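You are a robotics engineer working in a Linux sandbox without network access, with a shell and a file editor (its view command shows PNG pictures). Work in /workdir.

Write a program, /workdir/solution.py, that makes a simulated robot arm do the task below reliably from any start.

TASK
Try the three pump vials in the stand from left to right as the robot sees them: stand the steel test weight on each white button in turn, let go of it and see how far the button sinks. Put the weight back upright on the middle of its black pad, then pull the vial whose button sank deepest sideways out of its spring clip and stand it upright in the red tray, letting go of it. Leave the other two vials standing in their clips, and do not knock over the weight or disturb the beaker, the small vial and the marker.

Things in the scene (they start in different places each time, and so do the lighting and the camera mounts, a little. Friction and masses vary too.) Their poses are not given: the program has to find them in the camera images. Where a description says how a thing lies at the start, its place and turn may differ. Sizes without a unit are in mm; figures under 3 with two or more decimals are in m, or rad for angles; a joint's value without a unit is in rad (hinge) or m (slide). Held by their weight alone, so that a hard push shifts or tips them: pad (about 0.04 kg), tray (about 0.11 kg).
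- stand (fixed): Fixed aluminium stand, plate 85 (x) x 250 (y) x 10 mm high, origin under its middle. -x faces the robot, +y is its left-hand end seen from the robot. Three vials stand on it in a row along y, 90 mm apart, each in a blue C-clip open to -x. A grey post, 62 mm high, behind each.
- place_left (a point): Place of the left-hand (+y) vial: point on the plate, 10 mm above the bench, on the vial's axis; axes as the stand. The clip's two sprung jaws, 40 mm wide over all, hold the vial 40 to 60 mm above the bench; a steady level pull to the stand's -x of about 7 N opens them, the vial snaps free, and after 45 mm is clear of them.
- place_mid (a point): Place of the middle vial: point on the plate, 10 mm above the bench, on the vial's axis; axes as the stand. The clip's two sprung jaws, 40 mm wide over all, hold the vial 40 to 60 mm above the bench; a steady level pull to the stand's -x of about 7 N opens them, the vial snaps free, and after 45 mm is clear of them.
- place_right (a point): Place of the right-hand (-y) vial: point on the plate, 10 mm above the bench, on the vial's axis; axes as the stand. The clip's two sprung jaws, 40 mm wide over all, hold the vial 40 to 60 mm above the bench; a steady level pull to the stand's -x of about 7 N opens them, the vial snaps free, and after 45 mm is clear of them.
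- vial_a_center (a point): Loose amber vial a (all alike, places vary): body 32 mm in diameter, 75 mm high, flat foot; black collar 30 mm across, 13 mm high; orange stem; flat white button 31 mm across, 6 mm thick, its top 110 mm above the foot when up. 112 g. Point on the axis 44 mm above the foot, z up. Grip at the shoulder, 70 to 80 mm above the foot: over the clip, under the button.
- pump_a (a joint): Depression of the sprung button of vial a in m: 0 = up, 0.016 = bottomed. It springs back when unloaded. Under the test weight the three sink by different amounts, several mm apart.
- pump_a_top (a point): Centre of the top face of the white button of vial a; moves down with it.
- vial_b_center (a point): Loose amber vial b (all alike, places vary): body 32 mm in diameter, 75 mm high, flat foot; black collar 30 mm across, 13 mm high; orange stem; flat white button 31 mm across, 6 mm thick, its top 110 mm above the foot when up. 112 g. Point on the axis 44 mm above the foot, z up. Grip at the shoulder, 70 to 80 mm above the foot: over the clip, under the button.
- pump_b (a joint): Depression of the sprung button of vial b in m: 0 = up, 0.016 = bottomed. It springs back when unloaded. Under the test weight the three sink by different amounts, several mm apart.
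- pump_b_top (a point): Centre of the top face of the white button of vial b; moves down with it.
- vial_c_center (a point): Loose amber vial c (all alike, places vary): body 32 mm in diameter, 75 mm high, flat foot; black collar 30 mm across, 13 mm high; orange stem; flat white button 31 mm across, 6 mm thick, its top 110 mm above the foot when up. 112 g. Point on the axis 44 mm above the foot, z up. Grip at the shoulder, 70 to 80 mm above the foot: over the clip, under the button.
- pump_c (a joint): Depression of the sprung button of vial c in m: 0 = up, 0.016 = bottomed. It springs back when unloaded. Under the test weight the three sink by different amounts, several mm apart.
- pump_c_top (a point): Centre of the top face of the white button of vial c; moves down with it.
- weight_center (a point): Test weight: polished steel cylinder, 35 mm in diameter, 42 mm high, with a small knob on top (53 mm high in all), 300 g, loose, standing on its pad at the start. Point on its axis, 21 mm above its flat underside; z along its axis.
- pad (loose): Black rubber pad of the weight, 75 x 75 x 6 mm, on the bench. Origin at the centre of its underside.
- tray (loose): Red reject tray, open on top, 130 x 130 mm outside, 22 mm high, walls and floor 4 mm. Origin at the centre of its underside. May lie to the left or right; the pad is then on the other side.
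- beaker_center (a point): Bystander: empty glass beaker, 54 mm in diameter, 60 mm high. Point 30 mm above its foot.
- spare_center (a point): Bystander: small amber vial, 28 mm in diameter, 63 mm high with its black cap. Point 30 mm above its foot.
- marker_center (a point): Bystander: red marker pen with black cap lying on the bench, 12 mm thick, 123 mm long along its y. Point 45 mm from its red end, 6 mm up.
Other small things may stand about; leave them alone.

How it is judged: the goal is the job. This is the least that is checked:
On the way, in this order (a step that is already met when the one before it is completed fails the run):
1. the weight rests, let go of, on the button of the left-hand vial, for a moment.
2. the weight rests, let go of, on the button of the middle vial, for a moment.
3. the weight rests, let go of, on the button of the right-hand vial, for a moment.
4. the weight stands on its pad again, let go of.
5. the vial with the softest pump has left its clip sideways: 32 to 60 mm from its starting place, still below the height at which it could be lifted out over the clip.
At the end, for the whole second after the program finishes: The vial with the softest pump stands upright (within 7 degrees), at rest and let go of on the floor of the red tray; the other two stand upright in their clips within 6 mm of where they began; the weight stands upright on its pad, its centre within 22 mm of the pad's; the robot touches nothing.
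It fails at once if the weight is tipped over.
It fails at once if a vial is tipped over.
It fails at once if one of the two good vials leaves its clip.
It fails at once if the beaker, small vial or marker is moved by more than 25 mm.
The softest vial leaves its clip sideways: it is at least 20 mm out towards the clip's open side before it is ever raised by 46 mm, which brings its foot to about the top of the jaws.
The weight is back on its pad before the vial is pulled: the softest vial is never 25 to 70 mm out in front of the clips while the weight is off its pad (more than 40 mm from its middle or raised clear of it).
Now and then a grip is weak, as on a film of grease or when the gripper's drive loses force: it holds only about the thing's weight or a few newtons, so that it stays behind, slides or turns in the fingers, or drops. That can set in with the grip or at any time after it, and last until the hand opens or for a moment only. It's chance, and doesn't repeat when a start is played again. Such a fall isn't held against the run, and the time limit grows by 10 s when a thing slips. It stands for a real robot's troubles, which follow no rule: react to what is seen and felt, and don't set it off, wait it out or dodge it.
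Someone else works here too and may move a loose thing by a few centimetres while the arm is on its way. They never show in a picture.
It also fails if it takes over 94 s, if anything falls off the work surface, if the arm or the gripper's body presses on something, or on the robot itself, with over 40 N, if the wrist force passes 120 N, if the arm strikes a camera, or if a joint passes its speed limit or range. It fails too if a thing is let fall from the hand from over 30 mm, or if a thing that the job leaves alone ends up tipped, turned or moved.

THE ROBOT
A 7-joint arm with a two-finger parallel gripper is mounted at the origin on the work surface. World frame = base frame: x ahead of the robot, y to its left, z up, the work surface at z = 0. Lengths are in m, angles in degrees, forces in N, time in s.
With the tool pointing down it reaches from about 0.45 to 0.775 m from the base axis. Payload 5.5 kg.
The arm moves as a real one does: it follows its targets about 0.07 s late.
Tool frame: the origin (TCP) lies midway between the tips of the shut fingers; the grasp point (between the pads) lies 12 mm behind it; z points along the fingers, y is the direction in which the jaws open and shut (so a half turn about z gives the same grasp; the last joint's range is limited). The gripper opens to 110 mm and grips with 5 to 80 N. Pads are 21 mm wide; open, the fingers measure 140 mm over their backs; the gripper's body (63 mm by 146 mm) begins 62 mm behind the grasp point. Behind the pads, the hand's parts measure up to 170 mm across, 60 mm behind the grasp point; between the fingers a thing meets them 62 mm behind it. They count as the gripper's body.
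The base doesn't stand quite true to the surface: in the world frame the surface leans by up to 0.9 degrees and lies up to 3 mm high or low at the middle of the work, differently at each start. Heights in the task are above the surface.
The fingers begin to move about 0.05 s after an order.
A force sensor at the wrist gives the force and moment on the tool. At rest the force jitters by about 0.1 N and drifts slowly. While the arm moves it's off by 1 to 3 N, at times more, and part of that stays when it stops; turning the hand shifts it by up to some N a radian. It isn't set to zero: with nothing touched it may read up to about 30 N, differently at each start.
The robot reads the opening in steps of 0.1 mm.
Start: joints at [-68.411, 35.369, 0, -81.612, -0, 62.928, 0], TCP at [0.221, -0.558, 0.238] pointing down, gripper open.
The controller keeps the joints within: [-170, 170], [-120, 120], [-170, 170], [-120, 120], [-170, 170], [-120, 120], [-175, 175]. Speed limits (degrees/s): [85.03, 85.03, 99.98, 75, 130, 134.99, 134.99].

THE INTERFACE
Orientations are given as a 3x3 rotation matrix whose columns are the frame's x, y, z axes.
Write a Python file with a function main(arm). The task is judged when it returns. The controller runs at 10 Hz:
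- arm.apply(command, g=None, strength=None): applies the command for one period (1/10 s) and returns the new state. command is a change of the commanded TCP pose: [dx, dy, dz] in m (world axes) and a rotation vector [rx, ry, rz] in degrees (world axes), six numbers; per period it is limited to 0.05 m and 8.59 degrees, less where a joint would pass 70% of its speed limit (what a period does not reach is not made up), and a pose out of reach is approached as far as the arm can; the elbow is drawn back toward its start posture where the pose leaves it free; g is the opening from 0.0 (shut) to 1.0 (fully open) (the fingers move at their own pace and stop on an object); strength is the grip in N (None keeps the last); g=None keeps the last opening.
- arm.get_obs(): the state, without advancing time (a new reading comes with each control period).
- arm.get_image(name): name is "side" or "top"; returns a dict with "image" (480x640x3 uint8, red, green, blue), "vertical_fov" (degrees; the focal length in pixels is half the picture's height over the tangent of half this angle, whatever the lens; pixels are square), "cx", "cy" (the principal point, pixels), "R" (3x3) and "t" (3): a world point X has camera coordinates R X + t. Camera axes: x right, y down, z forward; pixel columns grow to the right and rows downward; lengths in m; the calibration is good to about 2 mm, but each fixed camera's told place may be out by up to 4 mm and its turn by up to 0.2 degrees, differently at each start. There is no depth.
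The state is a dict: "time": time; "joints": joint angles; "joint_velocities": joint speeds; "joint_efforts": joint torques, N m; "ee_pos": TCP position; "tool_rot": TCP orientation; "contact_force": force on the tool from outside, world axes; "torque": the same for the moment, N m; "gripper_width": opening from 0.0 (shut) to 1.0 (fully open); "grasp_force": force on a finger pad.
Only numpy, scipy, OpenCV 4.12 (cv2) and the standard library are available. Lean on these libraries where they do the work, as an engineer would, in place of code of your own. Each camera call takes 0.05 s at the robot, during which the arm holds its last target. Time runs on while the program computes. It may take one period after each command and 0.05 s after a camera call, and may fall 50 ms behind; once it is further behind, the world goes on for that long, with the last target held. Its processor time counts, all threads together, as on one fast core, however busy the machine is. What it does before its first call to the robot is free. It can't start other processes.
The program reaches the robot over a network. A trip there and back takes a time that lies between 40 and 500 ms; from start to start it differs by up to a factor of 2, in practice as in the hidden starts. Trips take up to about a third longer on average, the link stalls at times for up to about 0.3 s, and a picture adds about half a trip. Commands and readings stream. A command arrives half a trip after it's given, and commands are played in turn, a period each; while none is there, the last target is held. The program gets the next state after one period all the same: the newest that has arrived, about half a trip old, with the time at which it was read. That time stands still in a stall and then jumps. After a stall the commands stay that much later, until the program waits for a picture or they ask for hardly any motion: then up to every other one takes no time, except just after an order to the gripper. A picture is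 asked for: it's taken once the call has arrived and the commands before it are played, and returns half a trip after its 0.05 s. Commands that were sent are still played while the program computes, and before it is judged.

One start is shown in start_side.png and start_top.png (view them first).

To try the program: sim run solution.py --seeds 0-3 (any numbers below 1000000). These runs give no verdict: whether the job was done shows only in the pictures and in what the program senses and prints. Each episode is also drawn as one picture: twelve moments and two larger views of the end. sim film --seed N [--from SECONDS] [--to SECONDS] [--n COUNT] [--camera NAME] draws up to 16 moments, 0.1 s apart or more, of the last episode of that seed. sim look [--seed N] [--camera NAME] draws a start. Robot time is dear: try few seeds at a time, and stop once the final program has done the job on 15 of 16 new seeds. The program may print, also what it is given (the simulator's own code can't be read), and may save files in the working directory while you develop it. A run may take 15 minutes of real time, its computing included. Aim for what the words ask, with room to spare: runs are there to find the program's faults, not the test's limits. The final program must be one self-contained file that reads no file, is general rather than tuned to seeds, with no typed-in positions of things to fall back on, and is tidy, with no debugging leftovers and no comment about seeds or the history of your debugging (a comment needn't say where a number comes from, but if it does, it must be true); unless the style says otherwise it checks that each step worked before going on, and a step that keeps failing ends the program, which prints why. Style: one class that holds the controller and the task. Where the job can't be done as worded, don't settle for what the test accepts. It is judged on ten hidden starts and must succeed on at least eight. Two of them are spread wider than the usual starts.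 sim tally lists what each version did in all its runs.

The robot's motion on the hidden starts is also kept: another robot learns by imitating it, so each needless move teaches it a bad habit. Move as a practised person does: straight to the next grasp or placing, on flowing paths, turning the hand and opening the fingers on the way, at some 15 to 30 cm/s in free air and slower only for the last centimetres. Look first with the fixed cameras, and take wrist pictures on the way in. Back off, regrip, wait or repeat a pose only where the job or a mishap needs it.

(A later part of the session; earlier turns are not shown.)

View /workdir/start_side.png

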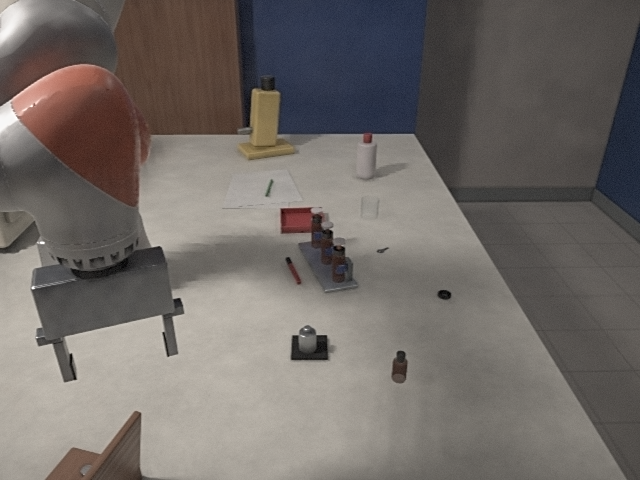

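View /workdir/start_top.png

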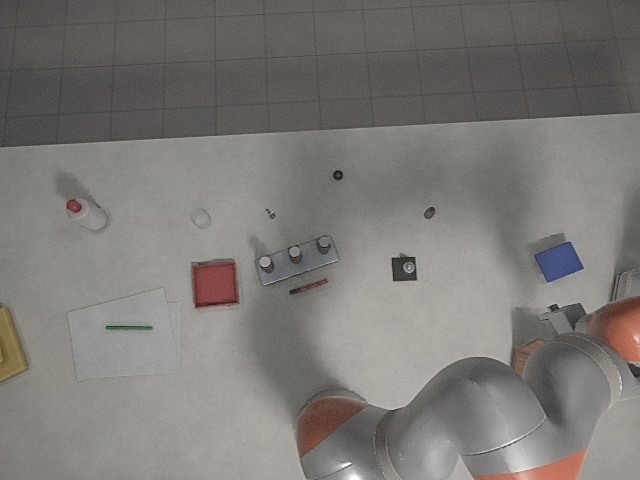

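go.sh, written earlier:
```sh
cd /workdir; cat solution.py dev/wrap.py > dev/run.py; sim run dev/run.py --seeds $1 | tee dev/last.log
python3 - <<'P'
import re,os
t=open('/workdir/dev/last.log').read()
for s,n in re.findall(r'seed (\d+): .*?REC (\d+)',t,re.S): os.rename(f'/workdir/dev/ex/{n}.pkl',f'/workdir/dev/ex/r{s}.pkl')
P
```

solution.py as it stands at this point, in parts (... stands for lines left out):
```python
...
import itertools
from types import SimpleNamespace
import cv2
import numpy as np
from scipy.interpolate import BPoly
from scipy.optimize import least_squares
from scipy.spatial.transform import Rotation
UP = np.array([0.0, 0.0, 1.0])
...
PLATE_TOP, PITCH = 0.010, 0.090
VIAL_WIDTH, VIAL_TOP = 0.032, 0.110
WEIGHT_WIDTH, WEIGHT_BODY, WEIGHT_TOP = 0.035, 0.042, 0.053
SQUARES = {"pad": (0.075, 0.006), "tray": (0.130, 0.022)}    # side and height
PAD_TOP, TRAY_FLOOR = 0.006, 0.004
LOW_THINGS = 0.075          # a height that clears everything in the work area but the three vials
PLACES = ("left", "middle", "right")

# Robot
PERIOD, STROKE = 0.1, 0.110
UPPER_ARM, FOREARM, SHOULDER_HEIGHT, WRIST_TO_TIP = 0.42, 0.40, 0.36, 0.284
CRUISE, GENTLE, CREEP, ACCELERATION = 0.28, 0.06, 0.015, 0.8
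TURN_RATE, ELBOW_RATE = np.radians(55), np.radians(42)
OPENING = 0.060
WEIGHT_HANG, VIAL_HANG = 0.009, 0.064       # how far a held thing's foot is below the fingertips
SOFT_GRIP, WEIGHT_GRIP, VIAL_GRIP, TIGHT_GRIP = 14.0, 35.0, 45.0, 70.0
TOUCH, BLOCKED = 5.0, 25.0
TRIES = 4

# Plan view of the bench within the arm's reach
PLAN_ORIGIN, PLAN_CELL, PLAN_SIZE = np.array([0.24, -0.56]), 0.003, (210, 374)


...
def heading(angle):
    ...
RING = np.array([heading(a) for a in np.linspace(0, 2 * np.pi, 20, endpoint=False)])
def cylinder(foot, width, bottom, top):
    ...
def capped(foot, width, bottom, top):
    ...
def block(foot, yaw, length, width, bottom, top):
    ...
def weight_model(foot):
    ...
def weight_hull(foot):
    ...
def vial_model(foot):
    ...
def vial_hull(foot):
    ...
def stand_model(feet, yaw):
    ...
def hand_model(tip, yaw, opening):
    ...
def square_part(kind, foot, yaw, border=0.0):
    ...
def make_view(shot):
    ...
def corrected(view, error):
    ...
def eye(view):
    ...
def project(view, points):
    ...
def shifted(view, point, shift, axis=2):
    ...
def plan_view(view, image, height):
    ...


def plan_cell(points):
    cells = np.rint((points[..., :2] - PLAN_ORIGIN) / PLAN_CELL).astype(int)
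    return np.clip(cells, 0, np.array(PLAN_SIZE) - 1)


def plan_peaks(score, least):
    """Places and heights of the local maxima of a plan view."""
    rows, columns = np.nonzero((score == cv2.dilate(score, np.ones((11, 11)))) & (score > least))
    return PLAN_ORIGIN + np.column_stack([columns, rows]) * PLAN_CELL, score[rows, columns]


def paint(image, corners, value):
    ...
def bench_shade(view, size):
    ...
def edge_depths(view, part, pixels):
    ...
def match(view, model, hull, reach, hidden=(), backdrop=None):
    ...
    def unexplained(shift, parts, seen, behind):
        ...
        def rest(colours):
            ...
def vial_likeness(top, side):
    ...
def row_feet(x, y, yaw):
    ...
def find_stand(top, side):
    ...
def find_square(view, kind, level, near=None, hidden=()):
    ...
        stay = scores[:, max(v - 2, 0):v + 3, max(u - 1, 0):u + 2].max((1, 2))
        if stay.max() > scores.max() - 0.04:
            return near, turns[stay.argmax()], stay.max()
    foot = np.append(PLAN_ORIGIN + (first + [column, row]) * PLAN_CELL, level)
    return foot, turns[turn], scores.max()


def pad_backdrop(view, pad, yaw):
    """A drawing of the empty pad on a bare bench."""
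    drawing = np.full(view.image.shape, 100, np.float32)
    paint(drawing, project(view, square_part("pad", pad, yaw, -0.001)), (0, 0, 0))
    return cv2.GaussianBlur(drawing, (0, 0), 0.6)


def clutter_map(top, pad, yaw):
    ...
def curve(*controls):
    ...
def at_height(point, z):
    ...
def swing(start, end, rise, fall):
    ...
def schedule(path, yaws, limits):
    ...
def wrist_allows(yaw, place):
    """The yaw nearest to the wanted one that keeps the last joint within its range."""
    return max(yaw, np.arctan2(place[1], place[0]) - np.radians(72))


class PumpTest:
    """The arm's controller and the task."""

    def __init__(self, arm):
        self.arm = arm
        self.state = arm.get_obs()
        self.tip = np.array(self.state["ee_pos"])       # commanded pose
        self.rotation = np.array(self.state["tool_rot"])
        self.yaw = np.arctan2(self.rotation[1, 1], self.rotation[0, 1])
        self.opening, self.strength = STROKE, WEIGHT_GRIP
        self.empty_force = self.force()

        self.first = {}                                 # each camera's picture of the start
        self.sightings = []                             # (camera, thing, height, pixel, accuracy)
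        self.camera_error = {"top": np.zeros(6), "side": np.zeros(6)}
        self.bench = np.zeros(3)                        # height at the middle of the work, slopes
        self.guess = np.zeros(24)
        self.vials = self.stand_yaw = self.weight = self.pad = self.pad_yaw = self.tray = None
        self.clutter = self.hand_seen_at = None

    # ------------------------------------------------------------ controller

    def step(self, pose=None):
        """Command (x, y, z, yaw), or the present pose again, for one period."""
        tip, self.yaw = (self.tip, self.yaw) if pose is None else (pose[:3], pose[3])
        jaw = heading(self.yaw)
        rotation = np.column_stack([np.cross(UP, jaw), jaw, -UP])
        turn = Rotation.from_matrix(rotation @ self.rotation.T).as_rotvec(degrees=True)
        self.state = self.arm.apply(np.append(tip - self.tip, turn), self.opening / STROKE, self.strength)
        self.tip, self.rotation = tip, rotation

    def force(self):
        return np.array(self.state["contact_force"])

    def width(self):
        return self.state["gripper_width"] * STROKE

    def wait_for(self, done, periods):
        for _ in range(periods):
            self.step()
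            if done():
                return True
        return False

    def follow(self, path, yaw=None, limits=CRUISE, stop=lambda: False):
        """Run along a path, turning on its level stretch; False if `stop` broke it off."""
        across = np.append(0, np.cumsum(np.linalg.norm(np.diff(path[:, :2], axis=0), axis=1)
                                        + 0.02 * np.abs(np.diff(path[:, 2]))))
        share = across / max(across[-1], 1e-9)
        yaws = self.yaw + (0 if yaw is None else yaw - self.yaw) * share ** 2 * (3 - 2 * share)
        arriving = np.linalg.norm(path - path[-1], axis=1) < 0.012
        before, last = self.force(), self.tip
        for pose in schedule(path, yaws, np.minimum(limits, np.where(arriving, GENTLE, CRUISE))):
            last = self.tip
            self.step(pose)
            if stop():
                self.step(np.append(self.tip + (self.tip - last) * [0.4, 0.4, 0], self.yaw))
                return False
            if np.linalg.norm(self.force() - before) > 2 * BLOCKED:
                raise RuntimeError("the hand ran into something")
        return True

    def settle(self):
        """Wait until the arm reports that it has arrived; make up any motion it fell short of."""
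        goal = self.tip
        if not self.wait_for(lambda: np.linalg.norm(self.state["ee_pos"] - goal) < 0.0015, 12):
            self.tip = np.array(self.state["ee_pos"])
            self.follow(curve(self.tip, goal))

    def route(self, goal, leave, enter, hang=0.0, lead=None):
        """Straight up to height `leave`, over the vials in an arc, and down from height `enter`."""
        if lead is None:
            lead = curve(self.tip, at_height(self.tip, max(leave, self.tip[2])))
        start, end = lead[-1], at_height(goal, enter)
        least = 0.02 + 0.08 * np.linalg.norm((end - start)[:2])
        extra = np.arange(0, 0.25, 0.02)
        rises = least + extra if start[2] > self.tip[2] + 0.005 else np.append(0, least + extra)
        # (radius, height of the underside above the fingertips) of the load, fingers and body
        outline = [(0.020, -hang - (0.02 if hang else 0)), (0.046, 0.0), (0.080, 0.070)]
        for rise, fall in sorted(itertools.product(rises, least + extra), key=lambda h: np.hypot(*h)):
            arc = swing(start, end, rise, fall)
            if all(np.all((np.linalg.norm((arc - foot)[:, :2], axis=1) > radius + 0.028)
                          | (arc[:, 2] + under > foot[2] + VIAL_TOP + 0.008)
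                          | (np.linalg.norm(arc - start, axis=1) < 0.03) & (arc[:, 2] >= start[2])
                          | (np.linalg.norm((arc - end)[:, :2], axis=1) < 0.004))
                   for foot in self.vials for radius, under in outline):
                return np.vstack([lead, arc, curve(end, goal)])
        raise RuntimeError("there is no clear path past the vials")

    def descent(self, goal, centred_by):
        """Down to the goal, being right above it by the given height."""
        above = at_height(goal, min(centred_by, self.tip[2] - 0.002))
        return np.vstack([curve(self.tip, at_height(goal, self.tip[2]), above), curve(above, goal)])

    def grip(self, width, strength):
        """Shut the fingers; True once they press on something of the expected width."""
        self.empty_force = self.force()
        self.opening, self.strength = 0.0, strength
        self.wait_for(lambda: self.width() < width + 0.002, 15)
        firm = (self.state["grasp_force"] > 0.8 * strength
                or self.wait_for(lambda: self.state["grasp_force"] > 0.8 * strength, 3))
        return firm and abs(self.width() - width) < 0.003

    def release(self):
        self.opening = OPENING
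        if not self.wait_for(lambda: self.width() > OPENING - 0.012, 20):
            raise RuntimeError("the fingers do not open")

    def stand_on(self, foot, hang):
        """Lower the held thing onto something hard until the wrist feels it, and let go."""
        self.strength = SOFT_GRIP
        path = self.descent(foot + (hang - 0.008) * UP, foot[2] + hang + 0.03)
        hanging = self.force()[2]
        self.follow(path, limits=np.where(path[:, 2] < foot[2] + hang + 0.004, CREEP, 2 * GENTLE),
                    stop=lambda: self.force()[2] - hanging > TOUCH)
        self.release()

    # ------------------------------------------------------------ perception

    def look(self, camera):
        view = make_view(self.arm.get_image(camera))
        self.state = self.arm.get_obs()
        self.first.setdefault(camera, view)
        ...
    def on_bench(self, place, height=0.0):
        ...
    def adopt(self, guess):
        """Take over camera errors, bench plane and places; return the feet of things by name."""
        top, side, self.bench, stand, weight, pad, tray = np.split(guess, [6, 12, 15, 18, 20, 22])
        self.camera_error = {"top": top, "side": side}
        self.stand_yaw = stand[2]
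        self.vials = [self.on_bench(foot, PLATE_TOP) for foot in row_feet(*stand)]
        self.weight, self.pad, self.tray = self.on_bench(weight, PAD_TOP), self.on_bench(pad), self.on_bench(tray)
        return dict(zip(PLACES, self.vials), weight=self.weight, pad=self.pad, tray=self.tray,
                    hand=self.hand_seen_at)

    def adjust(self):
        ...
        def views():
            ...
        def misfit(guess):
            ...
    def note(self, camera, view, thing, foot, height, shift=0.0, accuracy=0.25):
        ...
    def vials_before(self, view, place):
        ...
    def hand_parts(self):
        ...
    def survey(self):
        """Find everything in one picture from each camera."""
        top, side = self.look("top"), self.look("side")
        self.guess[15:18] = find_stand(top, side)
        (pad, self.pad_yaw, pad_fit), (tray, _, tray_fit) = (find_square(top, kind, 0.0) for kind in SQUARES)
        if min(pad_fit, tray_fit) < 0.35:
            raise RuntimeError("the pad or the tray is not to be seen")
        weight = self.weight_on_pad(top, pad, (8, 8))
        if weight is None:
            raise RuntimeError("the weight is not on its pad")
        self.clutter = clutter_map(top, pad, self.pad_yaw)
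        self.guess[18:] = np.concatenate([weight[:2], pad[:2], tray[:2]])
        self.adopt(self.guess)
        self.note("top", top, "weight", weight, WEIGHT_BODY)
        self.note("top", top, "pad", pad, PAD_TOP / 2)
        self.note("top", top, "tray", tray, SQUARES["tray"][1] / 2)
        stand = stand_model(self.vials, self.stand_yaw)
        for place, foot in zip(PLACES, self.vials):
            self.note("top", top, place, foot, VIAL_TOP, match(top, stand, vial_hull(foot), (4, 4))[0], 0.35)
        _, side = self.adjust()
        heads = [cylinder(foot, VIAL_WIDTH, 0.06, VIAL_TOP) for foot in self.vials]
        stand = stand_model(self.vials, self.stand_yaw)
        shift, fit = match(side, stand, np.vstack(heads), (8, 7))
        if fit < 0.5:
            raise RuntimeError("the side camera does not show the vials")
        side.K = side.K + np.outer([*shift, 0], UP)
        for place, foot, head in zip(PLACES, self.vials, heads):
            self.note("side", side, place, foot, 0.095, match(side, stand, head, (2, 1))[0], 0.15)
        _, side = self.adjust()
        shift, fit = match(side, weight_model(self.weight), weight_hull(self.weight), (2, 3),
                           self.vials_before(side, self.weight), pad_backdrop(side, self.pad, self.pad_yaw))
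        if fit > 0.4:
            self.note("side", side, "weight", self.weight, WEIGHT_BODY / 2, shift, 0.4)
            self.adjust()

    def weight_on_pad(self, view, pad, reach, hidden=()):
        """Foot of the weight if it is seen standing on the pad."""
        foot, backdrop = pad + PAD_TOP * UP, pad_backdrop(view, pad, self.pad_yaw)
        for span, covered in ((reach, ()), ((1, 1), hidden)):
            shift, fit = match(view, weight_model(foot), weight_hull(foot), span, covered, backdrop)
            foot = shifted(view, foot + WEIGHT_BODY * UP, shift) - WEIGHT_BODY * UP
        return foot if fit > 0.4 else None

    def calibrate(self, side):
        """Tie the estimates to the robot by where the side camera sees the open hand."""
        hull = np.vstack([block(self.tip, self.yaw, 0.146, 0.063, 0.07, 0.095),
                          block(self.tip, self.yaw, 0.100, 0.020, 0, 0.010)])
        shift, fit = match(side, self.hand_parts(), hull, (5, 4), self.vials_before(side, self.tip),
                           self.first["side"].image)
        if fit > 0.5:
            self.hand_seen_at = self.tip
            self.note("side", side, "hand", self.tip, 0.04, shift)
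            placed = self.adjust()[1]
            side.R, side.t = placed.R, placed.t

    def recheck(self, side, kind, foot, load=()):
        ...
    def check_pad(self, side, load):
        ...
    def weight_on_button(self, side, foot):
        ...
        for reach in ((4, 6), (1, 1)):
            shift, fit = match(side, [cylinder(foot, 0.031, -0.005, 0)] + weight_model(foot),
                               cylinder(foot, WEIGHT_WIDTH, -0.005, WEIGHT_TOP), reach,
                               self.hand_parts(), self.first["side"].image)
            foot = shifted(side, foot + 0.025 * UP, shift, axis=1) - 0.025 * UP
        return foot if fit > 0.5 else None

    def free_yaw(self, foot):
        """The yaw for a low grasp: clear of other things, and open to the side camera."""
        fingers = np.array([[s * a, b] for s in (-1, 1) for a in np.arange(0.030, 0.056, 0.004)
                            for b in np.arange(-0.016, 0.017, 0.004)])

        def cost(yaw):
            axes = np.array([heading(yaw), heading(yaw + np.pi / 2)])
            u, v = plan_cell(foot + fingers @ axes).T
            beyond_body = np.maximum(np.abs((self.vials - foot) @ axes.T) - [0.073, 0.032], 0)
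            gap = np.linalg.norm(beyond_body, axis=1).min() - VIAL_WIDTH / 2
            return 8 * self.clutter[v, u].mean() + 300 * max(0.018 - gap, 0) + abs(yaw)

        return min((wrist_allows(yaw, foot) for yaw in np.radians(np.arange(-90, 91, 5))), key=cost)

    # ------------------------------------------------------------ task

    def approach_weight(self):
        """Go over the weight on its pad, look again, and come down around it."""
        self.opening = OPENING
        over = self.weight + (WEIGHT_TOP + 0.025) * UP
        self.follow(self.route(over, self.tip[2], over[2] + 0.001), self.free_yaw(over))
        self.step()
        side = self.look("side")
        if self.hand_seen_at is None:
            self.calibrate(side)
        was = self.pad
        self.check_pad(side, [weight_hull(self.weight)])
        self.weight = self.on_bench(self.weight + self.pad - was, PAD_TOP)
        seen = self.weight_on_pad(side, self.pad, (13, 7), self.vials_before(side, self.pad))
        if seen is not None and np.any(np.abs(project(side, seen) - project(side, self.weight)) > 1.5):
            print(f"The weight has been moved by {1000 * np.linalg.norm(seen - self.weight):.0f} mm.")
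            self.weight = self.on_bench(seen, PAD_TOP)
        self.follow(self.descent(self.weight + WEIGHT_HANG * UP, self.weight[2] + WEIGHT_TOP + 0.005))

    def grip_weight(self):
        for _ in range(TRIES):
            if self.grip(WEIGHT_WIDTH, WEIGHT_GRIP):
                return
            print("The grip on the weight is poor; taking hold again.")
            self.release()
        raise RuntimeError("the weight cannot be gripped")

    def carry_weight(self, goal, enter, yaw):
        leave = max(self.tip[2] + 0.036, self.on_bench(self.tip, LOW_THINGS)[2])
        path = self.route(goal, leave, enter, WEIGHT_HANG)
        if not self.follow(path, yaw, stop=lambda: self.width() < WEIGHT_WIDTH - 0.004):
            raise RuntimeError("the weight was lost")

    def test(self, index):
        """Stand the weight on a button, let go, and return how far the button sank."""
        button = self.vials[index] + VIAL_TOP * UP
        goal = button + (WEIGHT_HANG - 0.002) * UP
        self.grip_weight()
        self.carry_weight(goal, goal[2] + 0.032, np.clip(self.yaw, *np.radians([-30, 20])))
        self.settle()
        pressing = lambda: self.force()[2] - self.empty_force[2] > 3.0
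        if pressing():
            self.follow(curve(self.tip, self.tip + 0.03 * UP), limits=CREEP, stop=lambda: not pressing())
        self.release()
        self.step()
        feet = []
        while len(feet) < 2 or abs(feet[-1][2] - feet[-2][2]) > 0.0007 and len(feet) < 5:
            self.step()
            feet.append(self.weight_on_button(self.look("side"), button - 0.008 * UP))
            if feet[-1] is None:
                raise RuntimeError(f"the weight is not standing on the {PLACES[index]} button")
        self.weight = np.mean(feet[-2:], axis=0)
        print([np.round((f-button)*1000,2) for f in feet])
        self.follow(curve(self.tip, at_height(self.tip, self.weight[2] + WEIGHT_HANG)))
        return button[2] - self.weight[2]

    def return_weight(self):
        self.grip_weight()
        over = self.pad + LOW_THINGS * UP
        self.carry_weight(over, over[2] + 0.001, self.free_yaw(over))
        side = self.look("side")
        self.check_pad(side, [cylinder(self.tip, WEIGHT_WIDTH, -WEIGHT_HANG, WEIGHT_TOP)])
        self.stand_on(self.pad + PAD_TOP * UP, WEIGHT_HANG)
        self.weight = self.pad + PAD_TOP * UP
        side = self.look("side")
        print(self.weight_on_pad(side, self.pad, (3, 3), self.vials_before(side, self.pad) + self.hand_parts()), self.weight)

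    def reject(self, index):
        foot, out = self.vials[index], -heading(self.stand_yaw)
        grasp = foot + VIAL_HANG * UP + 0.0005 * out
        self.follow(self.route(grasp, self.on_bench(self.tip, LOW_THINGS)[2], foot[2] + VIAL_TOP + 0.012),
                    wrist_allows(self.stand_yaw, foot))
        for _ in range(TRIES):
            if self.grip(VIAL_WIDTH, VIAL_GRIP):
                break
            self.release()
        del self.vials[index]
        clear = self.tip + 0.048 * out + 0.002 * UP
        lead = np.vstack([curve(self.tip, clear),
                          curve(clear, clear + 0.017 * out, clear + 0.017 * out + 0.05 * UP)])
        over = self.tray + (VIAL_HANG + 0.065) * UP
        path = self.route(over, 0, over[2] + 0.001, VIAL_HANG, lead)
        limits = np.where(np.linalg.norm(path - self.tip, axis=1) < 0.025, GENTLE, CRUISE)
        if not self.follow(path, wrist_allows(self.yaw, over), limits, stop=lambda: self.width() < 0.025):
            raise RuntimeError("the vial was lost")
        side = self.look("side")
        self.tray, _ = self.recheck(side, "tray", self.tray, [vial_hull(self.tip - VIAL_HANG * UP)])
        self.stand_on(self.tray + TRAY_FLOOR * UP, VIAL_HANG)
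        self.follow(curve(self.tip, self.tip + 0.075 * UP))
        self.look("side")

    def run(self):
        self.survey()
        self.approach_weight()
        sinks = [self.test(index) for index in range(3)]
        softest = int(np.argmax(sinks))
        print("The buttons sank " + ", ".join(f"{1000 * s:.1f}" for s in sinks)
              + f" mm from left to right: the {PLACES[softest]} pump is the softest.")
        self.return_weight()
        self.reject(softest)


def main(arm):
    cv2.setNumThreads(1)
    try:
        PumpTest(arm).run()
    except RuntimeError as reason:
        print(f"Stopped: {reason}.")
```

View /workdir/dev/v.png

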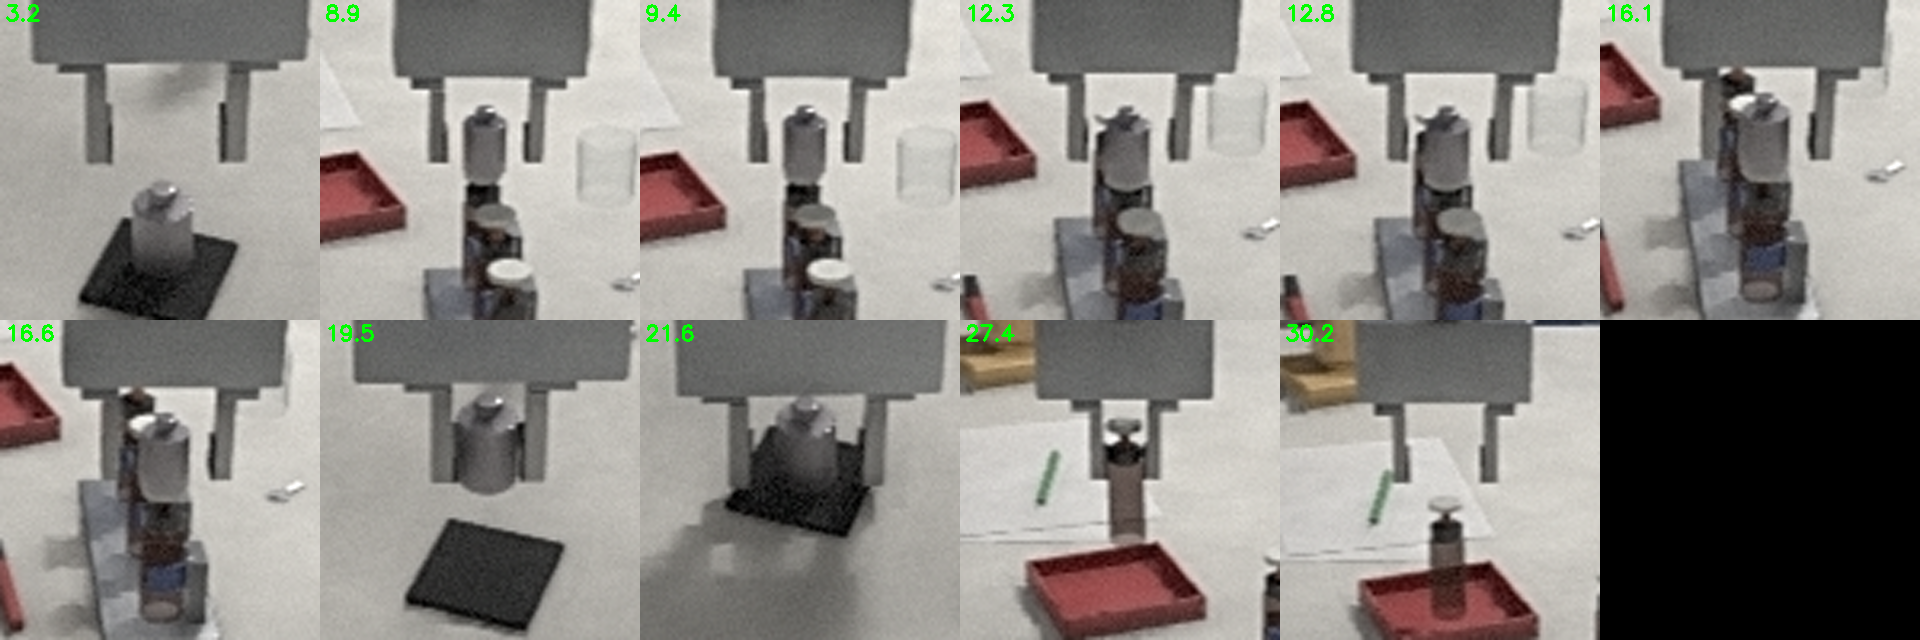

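```bash
cd /workdir; python3 - <<'E'
s=open('solution.py').read()
s=s.replace("WEIGHT_HANG, VIAL_HANG = 0.009, 0.064 ","WEIGHT_HANG, VIAL_HANG = 0.012, 0.064 ")
s=s.replace("= 14.0, 35.0, 45.0, 70.0","= 6.0, 25.0, 32.0, 40.0").replace("TOUCH, BLOCKED = 5.0, 25.0","TOUCH, BLOCKED = 4.5, 20.0")
s=s.replace('''def pad_backdrop(''','''def changed_spots(top, before):
    """The places that differ most between two top views, shadows discounted."""
    now, then = (view.image.mean(2) / bench_shade(view, 41) for view in (top, before))
    change = plan_view(top, cv2.GaussianBlur(np.abs(cv2.GaussianBlur(now - then, (0, 0), 1)), (0, 0), 4), 0.035)
    rows, columns = np.nonzero((change == cv2.dilate(change, np.ones((15, 15)))) & (change > 0.04))
    order = np.argsort(-change[rows, columns])[:10]
    return list(PLAN_ORIGIN + np.column_stack([columns, rows])[order] * PLAN_CELL)


def pad_backdrop(''')
a=s.index("def plan_peaks"); b=s.index("def paint"); s=s[:a]+s[b:]
s=s.replace('''        self.empty_force = self.force()

        self.first''','''        self.empty_force = self.force()
        self.home = self.tip, self.yaw                  # where the arm hides nothing from the cameras

        self.first''')
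s=s.replace('''        self.vials = self.stand_yaw = self.weight = self.pad = self.pad_yaw = self.tray = None
''','''        self.vials = self.stand_middle = self.stand_yaw = None
        self.weight = self.pad = self.pad_yaw = self.tray = None
''')
s=s.replace("        self.stand_yaw = stand[2]\n","        self.stand_middle, self.stand_yaw = self.on_bench(stand), stand[2]\n")
a=s.index("        before, last = self.force(), self.tip"); b=s.index("    def settle")
s=s[:a]+'''        for pose in schedule(path, yaws, np.minimum(limits, np.where(arriving, GENTLE, CRUISE))):
            stride = (pose[:3] - self.tip) * [1, 1, 0]
            self.step(pose)
            if stop():
                if np.linalg.norm(stride) > GENTLE * PERIOD:
                    self.step(np.append(self.tip + stride / 2, self.yaw))
                return False
        return True

    def reach(self, path, yaw=None):
        """Run the open hand along a path; back off and return False if it meets something."""
        self.opening = OPENING
        free = self.force()
        if self.follow(path, yaw, stop=lambda: np.linalg.norm(self.force() - free) > BLOCKED):
            return True
        print("The hand met something on its way; backing off.")
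        self.follow(curve(self.tip, self.tip + 0.05 * UP))
        return False

'''+s[b:]
a=s.index("    def stand_on"); b=s.index("    # ------------------------------------------------------------ perception")
s=s[:a]+'''    def pressing(self):
        return self.force()[2] - self.empty_force[2] > 3.0

    def let_go_gently(self):
        """Open the fingers, first easing off if the held thing is pressed down."""
        self.settle()
        if self.pressing():
            self.follow(curve(self.tip, self.tip + 0.03 * UP), limits=CREEP, stop=lambda: not self.pressing())
        self.release()

    def stand_on(self, foot, hang, slid):
        """Lower the held thing onto something hard and let go; True if the wrist felt it land.

        The last stretch is slow and the grip soft, so that the thing gives in the fingers.
        """
        landing, hanging = foot[2] + hang + slid, self.force()[2]
        path = self.descent(foot + (hang - 0.007) * UP, landing + 0.03)

        def landed():
            if self.tip[2] < landing + 0.005:
                self.strength = SOFT_GRIP
            return self.force()[2] - hanging > TOUCH

        slow = np.where(path[:, 2] < landing + 0.003, CREEP, 2 * GENTLE)
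        felt = not self.follow(path, limits=slow, stop=landed) or self.wait_for(landed, 3)
        self.release()
        return felt

'''+s[b:]
s=s.replace('''        weight = self.weight_on_pad(top, pad, (8, 8))
        if weight is None:
''','''        weight, fit = self.weight_on_pad(top, pad, (8, 8))
        if fit < 0.4:
''')
a=s.index("    def weight_on_pad"); b=s.index("    def calibrate")
s=s[:a]+'''    def weight_on_pad(self, view, near, reach, hidden=()):
        """Foot of the weight on the pad, and how well it fits there."""
        foot, backdrop = self.on_bench(near, PAD_TOP), pad_backdrop(view, self.pad, self.pad_yaw)
        for span, covered in ((reach, ()), ((1, 1), hidden)):
            shift, fit = match(view, weight_model(foot), weight_hull(foot), span, covered, backdrop)
            foot = shifted(view, foot + WEIGHT_BODY * UP, shift) - WEIGHT_BODY * UP
        return foot, fit

'''+s[b:]
s=s.replace('''        weight, fit = self.weight_on_pad(top, pad, (8, 8))''','''        self.pad = pad
        weight, fit = self.weight_on_pad(top, pad, (8, 8))''')
s=s.replace('''    def free_yaw''','''    def slide(self, side, model, hull, hang):
        """How far the held thing is seen to have slid down in the fingers."""
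        foot = self.tip - (hang + 0.015) * UP
        shift, fit = match(side, model(foot), hull(foot), (1, 10), self.vials_before(side, foot),
                           self.first["side"].image)
        slid = self.tip[2] - hang - shifted(side, foot, shift, axis=1)[2]
        return slid if fit > 0.4 and slid > 0.003 else 0.0

    def support(self, place):
        """The point below this place on which a thing would stand."""
        for foot, yaw, size, height in ((self.pad, self.pad_yaw, (0.075, 0.075), PAD_TOP),
                                        (self.stand_middle, self.stand_yaw, (0.085, 0.250), PLATE_TOP),
                                        (self.tray, 0.0, (0.120, 0.120), TRAY_FLOOR)):
            axes = np.array([heading(yaw), heading(yaw + np.pi / 2)])[:, :2]
            if np.all(2 * np.abs(axes @ (place[:2] - foot[:2])) < size):
                return self.on_bench(place, height)
        return self.on_bench(place)

    def stand_back(self):
        """Move the open hand out of the way and return both cameras' views."""
        tip, yaw = self.home
        self.reach(self.route(tip, self.tip[2] + 0.05, tip[2]), yaw)
        top, side = self.look("top"), self.look("side")
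        pad, self.pad_yaw, _ = find_square(top, "pad", self.pad[2], self.pad)
        self.pad = self.on_bench(pad)
        self.tray = self.on_bench(find_square(top, "tray", self.tray[2], self.tray)[0])
        return top, side

    def search(self, top, side, model, hull, likely):
        """Foot of a thing that stands upright at one of the likely places or any changed one."""
        found = []
        for place in likely + changed_spots(top, self.first["top"]):
            foot = self.support(place)
            shift, above = match(top, model(foot), hull(foot), (7, 7))
            foot = self.support(shifted(top, hull(foot).mean(0), shift))
            beside = match(side, model(foot), hull(foot), (1, 1), self.vials_before(side, foot))[1]
            if above > 0.6 and not 0 < beside < 0.55 and min(self.distances_to_vials(foot)) > 0.025:
                found.append((above + (beside or 0.55), *foot))
        return np.array(max(found)[1:]) if found else None

    def distances_to_vials(self, place):
        return np.linalg.norm((self.vials - place)[:, :2], axis=1)

    def free_yaw''')
a=s.index("    def approach_weight"); b=s.index("    def run(")
s=s[:a]+'''    def approach_weight(self):
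        """Go over the weight on its pad, look again, and come down around it."""
        over = self.weight + (WEIGHT_TOP + 0.025) * UP
        if not self.reach(self.route(over, self.tip[2], over[2] + 0.001), self.free_yaw(over)):
            raise RuntimeError("the way to the weight is blocked")
        self.step()
        side = self.look("side")
        self.calibrate(side)
        was = self.pad
        self.check_pad(side, [weight_hull(self.weight)])
        hidden = self.vials_before(side, self.pad)
        self.weight = self.on_bench(self.weight + self.pad - was, PAD_TOP)
        expected_fit = self.weight_on_pad(side, self.weight, (0, 0), hidden)[1]
        seen, fit = self.weight_on_pad(side, self.pad, (16, 8), hidden)
        if fit > max(expected_fit + 0.08, 0.25) or self.pad is not was and fit > 0.4:
            print(f"The weight is {1000 * np.linalg.norm(seen - self.weight):.0f} mm from where it was expected.")
            self.weight = self.on_bench(seen, PAD_TOP)
        path = self.descent(self.weight + WEIGHT_HANG * UP, self.weight[2] + WEIGHT_TOP + 0.005)
        if not self.reach(path, self.free_yaw(self.weight)):
            self.regain_weight()

    def carry_weight(self, goal, enter, yaw):
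        """Grip the weight and take it to the goal; False if the grip fails."""
        if not self.grip(WEIGHT_WIDTH, WEIGHT_GRIP):
            return False
        leave = max(self.tip[2] + 0.034, self.on_bench(self.tip, LOW_THINGS)[2])

        def failing():
            if self.state["grasp_force"] < 0.6 * WEIGHT_GRIP:
                if np.linalg.norm((self.tip - self.weight)[:2]) < 0.01:
                    return True
                self.strength = TIGHT_GRIP
            return self.width() < WEIGHT_WIDTH - 0.004

        return self.follow(self.route(goal, leave, enter, WEIGHT_HANG), yaw, stop=failing)

    def regain_weight(self):
        """After a mishap: put the weight back if it is held, find it, and go around it again."""
        print("The weight is not held as it should be; taking hold again.")
        self.settle()
        if self.opening == 0 and self.width() > 0.008:
            hang = WEIGHT_HANG if self.width() > WEIGHT_WIDTH - 0.004 else WEIGHT_BODY + 0.002
            back = self.weight + hang * UP
            if np.linalg.norm((self.tip - back)[:2]) < 0.02:
                path = self.descent(back, back[2] + 0.025)
            else:
                path = self.route(back, self.tip[2] + hang, back[2] + 0.05, hang)
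            self.follow(path, limits=np.where(path[:, 2] < back[2] + 0.04, GENTLE, CRUISE), stop=self.pressing)
            self.let_go_gently()
        self.release()
        self.step()
        foot = self.weight_near(self.look("side"), self.weight)
        if foot is None:
            top, side = self.stand_back()
            on_buttons = (self.weight_near(side, vial + (VIAL_TOP - 0.008) * UP) for vial in self.vials)
            foot = next((foot for foot in on_buttons if foot is not None), None)
            if foot is None:
                foot = self.search(top, side, weight_model, weight_hull, [self.pad])
            if foot is None:
                raise RuntimeError("the weight has fallen and is not to be seen standing anywhere")
        self.weight = foot
        self.go_around(foot, WEIGHT_HANG, WEIGHT_TOP, self.free_yaw(foot) if foot[2] < LOW_THINGS else None)

    def weight_near(self, side, foot):
        """Foot of the weight if it still stands about there, on a button or on the pad."""
        if foot[2] > LOW_THINGS:
            return self.weight_on_button(side, foot)
        seen, fit = self.weight_on_pad(side, foot, (3, 2), self.vials_before(side, foot) + self.hand_parts())
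        if fit < 0.3:
            return None
        return foot if np.linalg.norm(seen - foot) < 0.006 else seen

    def go_around(self, foot, hang, height, yaw):
        """Bring the open fingers to the grasp on a standing thing."""
        grasp = foot + hang * UP
        if np.linalg.norm((self.tip - grasp)[:2]) < 0.008:
            return self.reach(curve(self.tip, grasp))
        leave = self.on_bench(self.tip, LOW_THINGS)[2]
        return self.reach(self.route(grasp, leave, max(foot[2] + height + 0.012, leave)), yaw)

    def test(self, index):
        """Stand the weight on a button, let go, and return how far the button sinks."""
        button = self.vials[index] + VIAL_TOP * UP
        goal = button + (WEIGHT_HANG - 0.002) * UP
        for _ in range(TRIES):
            if self.carry_weight(goal, goal[2] + 0.032, np.clip(self.yaw, *np.radians([-30, 20]))):
                self.let_go_gently()
                self.weight = button - 0.008 * UP
                foot = self.watch_sinking()
                if foot is not None:
                    self.weight = foot
                    self.go_around(foot if abs(foot[0] - button[0]) > 0.003 else at_height(button, foot[2]),
                                   WEIGHT_HANG, WEIGHT_TOP, None)
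                    return button[2] - foot[2]
            self.regain_weight()
        raise RuntimeError(f"the weight cannot be stood on the {PLACES[index]} button")

    def watch_sinking(self):
        """Foot of the weight once two pictures show it at rest on its button, else None."""
        self.step()
        last = None
        for _ in range(TRIES + 1):
            self.step()
            foot = self.weight_on_button(self.look("side"), self.weight)
            if foot is not None and last is not None and abs(foot[2] - last[2]) < 0.0007:
                return (foot + last) / 2
            last = foot
        return None

    def return_weight(self):
        for _ in range(TRIES):
            over = self.pad + (LOW_THINGS + 0.005) * UP
            if self.carry_weight(over, over[2] + 0.001, self.free_yaw(over)):
                side = self.look("side")
                slid = self.slide(side, weight_model, weight_hull, WEIGHT_HANG)
                self.check_pad(side, [weight_hull(self.tip - (WEIGHT_HANG + slid) * UP)])
                self.weight = self.pad + PAD_TOP * UP
                if self.width() > WEIGHT_WIDTH - 0.004:
                    felt = self.stand_on(self.weight, WEIGHT_HANG, slid)
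                    if felt or self.weight_near(self.look("side"), self.weight) is not None:
                        return
            self.regain_weight()
        raise RuntimeError("the weight cannot be put back on its pad")

    def carry_vial(self, clip, over):
        """Grip the vial, draw it level out of its clip and take it over the tray; False if the grip fails."""
        if not self.grip(VIAL_WIDTH, VIAL_GRIP):
            return False
        out, start = -heading(self.stand_yaw), self.tip
        if np.linalg.norm((start - clip)[:2]) < 0.045:
            clear = start + (0.048 - (start - clip) @ out) * out + 0.002 * UP
            beyond = clear + 0.017 * out
            lead = np.vstack([curve(start, clear), curve(clear, beyond, beyond + 0.05 * UP)])
        else:
            lead = curve(start, at_height(start, over[2]))
        path = self.route(over, None, over[2] + 0.001, VIAL_HANG, lead)
        limits = np.where(np.linalg.norm(path - start, axis=1) < 0.025, GENTLE, CRUISE)

        def failing():
            if self.state["grasp_force"] < 0.6 * VIAL_GRIP:
                self.strength = TIGHT_GRIP
            pried_open = self.width() > VIAL_WIDTH + 0.003 and self.tip[2] < start[2] + 0.005
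            return pried_open or self.width() < 0.006

        return self.follow(path, wrist_allows(self.yaw, over), limits, stop=failing)

    def regain_vial(self, foot):
        """After a mishap: let go of the vial where it stood, and find it again."""
        print("The vial is not held as it should be; taking hold again.")
        grasp = foot + VIAL_HANG * UP
        unmoved = np.linalg.norm(self.tip - grasp) < 0.002 and abs(self.width() - VIAL_WIDTH) < 0.003
        if self.width() > VIAL_WIDTH + 0.003 and np.linalg.norm(self.tip - grasp) < 0.05:
            self.follow(curve(self.tip, grasp), limits=GENTLE)
        self.release()
        if not unmoved:
            foot = self.search(*self.stand_back(), vial_model, vial_hull, [foot])
            if foot is None:
                raise RuntimeError("the vial has fallen and is not to be seen standing anywhere")
        return foot

    def reject(self, index):
        """Pull a vial out of its clip and stand it in the tray."""
        clip = foot = self.vials[index]
        for _ in range(TRIES):
            self.vials[index] = foot
            arrived = self.go_around(foot, VIAL_HANG, VIAL_TOP, wrist_allows(self.stand_yaw, foot))
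            others = self.vials[:index] + self.vials[index + 1:]
        raise RuntimeError("the vial cannot be put in the tray")

'''+s[b:]
a=s.index("    def reject(self"); b=s.index("    def run(")
s=s[:a]+'''    def vial_in_tray(self, foot):
        """Whether the side camera shows the vial standing there, as far as it can tell."""
        side = self.look("side")
        fit = match(side, vial_model(foot), cylinder(foot, VIAL_WIDTH, 0.035, VIAL_TOP), (4, 3),
                    self.vials_before(side, foot))[1]
        return fit == 0 or fit > 0.6

    def reject(self, index):
        """Pull a vial out of its clip and stand it in the tray."""
        clip = foot = self.vials.pop(index)
        for _ in range(TRIES):
            over = self.tray + (VIAL_HANG + 0.07) * UP
            if (self.go_around(foot, VIAL_HANG, VIAL_TOP, wrist_allows(self.stand_yaw, foot))
                    and self.carry_vial(clip, over)):
                side = self.look("side")
                slid = self.slide(side, vial_model, vial_hull, VIAL_HANG)
                self.tray, _ = self.recheck(side, "tray", self.tray, [vial_hull(self.tip - (VIAL_HANG + slid) * UP)])
                foot = self.tray + TRAY_FLOOR * UP
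                self.stand_on(foot, VIAL_HANG, slid)
                self.reach(curve(self.tip, foot + (VIAL_TOP + 0.025) * UP))
                if self.vial_in_tray(foot):
                    return
            foot = self.regain_vial(foot)
            if np.linalg.norm((foot - self.tray)[:2]) < 0.04:
                return
        raise RuntimeError("the vial cannot be put in the tray")

'''+s[b:]
s=s.replace('''        self.reject(softest)
''','''        self.reject(softest)
        print("Done: the weight is on its pad and the softest vial stands in the tray.")
''')
# the grasped vial is an obstacle on the way to it
s=s.replace('''    def route(self, goal, leave, enter, hang=0.0, lead=None):''','''    def route(self, goal, leave, enter, hang=0.0, lead=None, also=()):''')
s=s.replace("for foot in self.vials for radius, under in outline):","for foot in [*self.vials, *also] for radius, under in outline):")
s=s.replace('''        return self.reach(self.route(grasp, leave, max(foot[2] + height + 0.012, leave)), yaw)''','''        enter = max(foot[2] + height + 0.012, leave)
        return self.reach(self.route(grasp, leave, enter, also=[foot + (height - VIAL_TOP) * UP]), yaw)''')
open('solution.py','w').write(s)
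E
bash dev/go.sh 4-9
```

```text
seed 4: ran (29.72 s, 0.97 s of it while the program computed)
  peaks (forces smoothed over 0.04 s; joint_speed as a share of its limit): {'wrist_N': 12.72, 'joint_speed': 0.42}
  printed:
    The buttons sank 4.3, 6.8, 11.1 mm from left to right: the right pump is the softest.
    Done: the weight is on its pad and the softest vial stands in the tray.
    REC 00818369
seed 5: ran (31.75 s, 0.76 s of it while the program computed)
  peaks (forces smoothed over 0.04 s; joint_speed as a share of its limit): {'wrist_N': 12.53, 'joint_speed': 0.52}
  printed:
    The buttons sank 10.4, 3.5, 7.1 mm from left to right: the left pump is the softest.
    Done: the weight is on its pad and the softest vial stands in the tray.
    REC 06161055
seed 6: ran (38.52 s, 1.24 s of it while the program computed)
  peaks (forces smoothed over 0.04 s; joint_speed as a share of its limit): {'wrist_N': 13.05, 'joint_speed': 0.38}
  printed:
    The buttons sank 6.9, 3.7, 10.4 mm from left to right: the right pump is the softest.
    The vial is not held as it should be; taking hold again.
    Done: the weight is on its pad and the softest vial stands in the tray.
    REC 00060812
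seed 7: ran (28.48 s, 1.21 s of it while the program computed)
  peaks (forces smoothed over 0.04 s; joint_speed as a share of its limit): {'wrist_N': 13.15, 'joint_speed': 0.49}
  printed:
    The buttons sank 6.5, 10.9, 4.0 mm from left to right: the middle pump is the softest.
    Done: the weight is on its pad and the softest vial stands in the tray.
    REC 01101496
seed 8: ran (33.63 s, 0.77 s of it while the program computed)
  peaks (forces smoothed over 0.04 s; joint_speed as a share of its limit): {'wrist_N': 11.35, 'joint_speed': 0.54}; upsets: ['tray was moved 16 mm at 28.8 s']
  printed:
    The buttons sank 6.3, 3.3, 10.7 mm from left to right: the right pump is the softest.
    The tray has been moved by 21 mm.
    Done: the weight is on its pad and the softest vial stands in the tray.
    REC 04726430
seed 9: ran (31.85 s, 1.03 s of it while the program computed)
  peaks (forces smoothed over 0.04 s; joint_speed as a share of its limit): {'wrist_N': 11.11, 'joint_speed': 0.34}; upsets: ['tray was moved 22 mm at 27.3 s']
  printed:
    The buttons sank 6.2, 13.1, 8.5 mm from left to right: the middle pump is the softest.
    The tray has been moved by 18 mm.
    Done: the weight is on its pad and the softest vial stands in the tray.
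    REC 04154639
seed 4 drawn, picture: /workdir/pics/film_35_4.png
seed 5 drawn, picture: /workdir/pics/film_35_5.png
seed 6 drawn, picture: /workdir/pics/film_35_6.png
seed 7 drawn, picture: /workdir/pics/film_35_7.png
seed 8 drawn, picture: /workdir/pics/film_35_8.png
seed 9 drawn, picture: /workdir/pics/film_35_9.png
6 run
```

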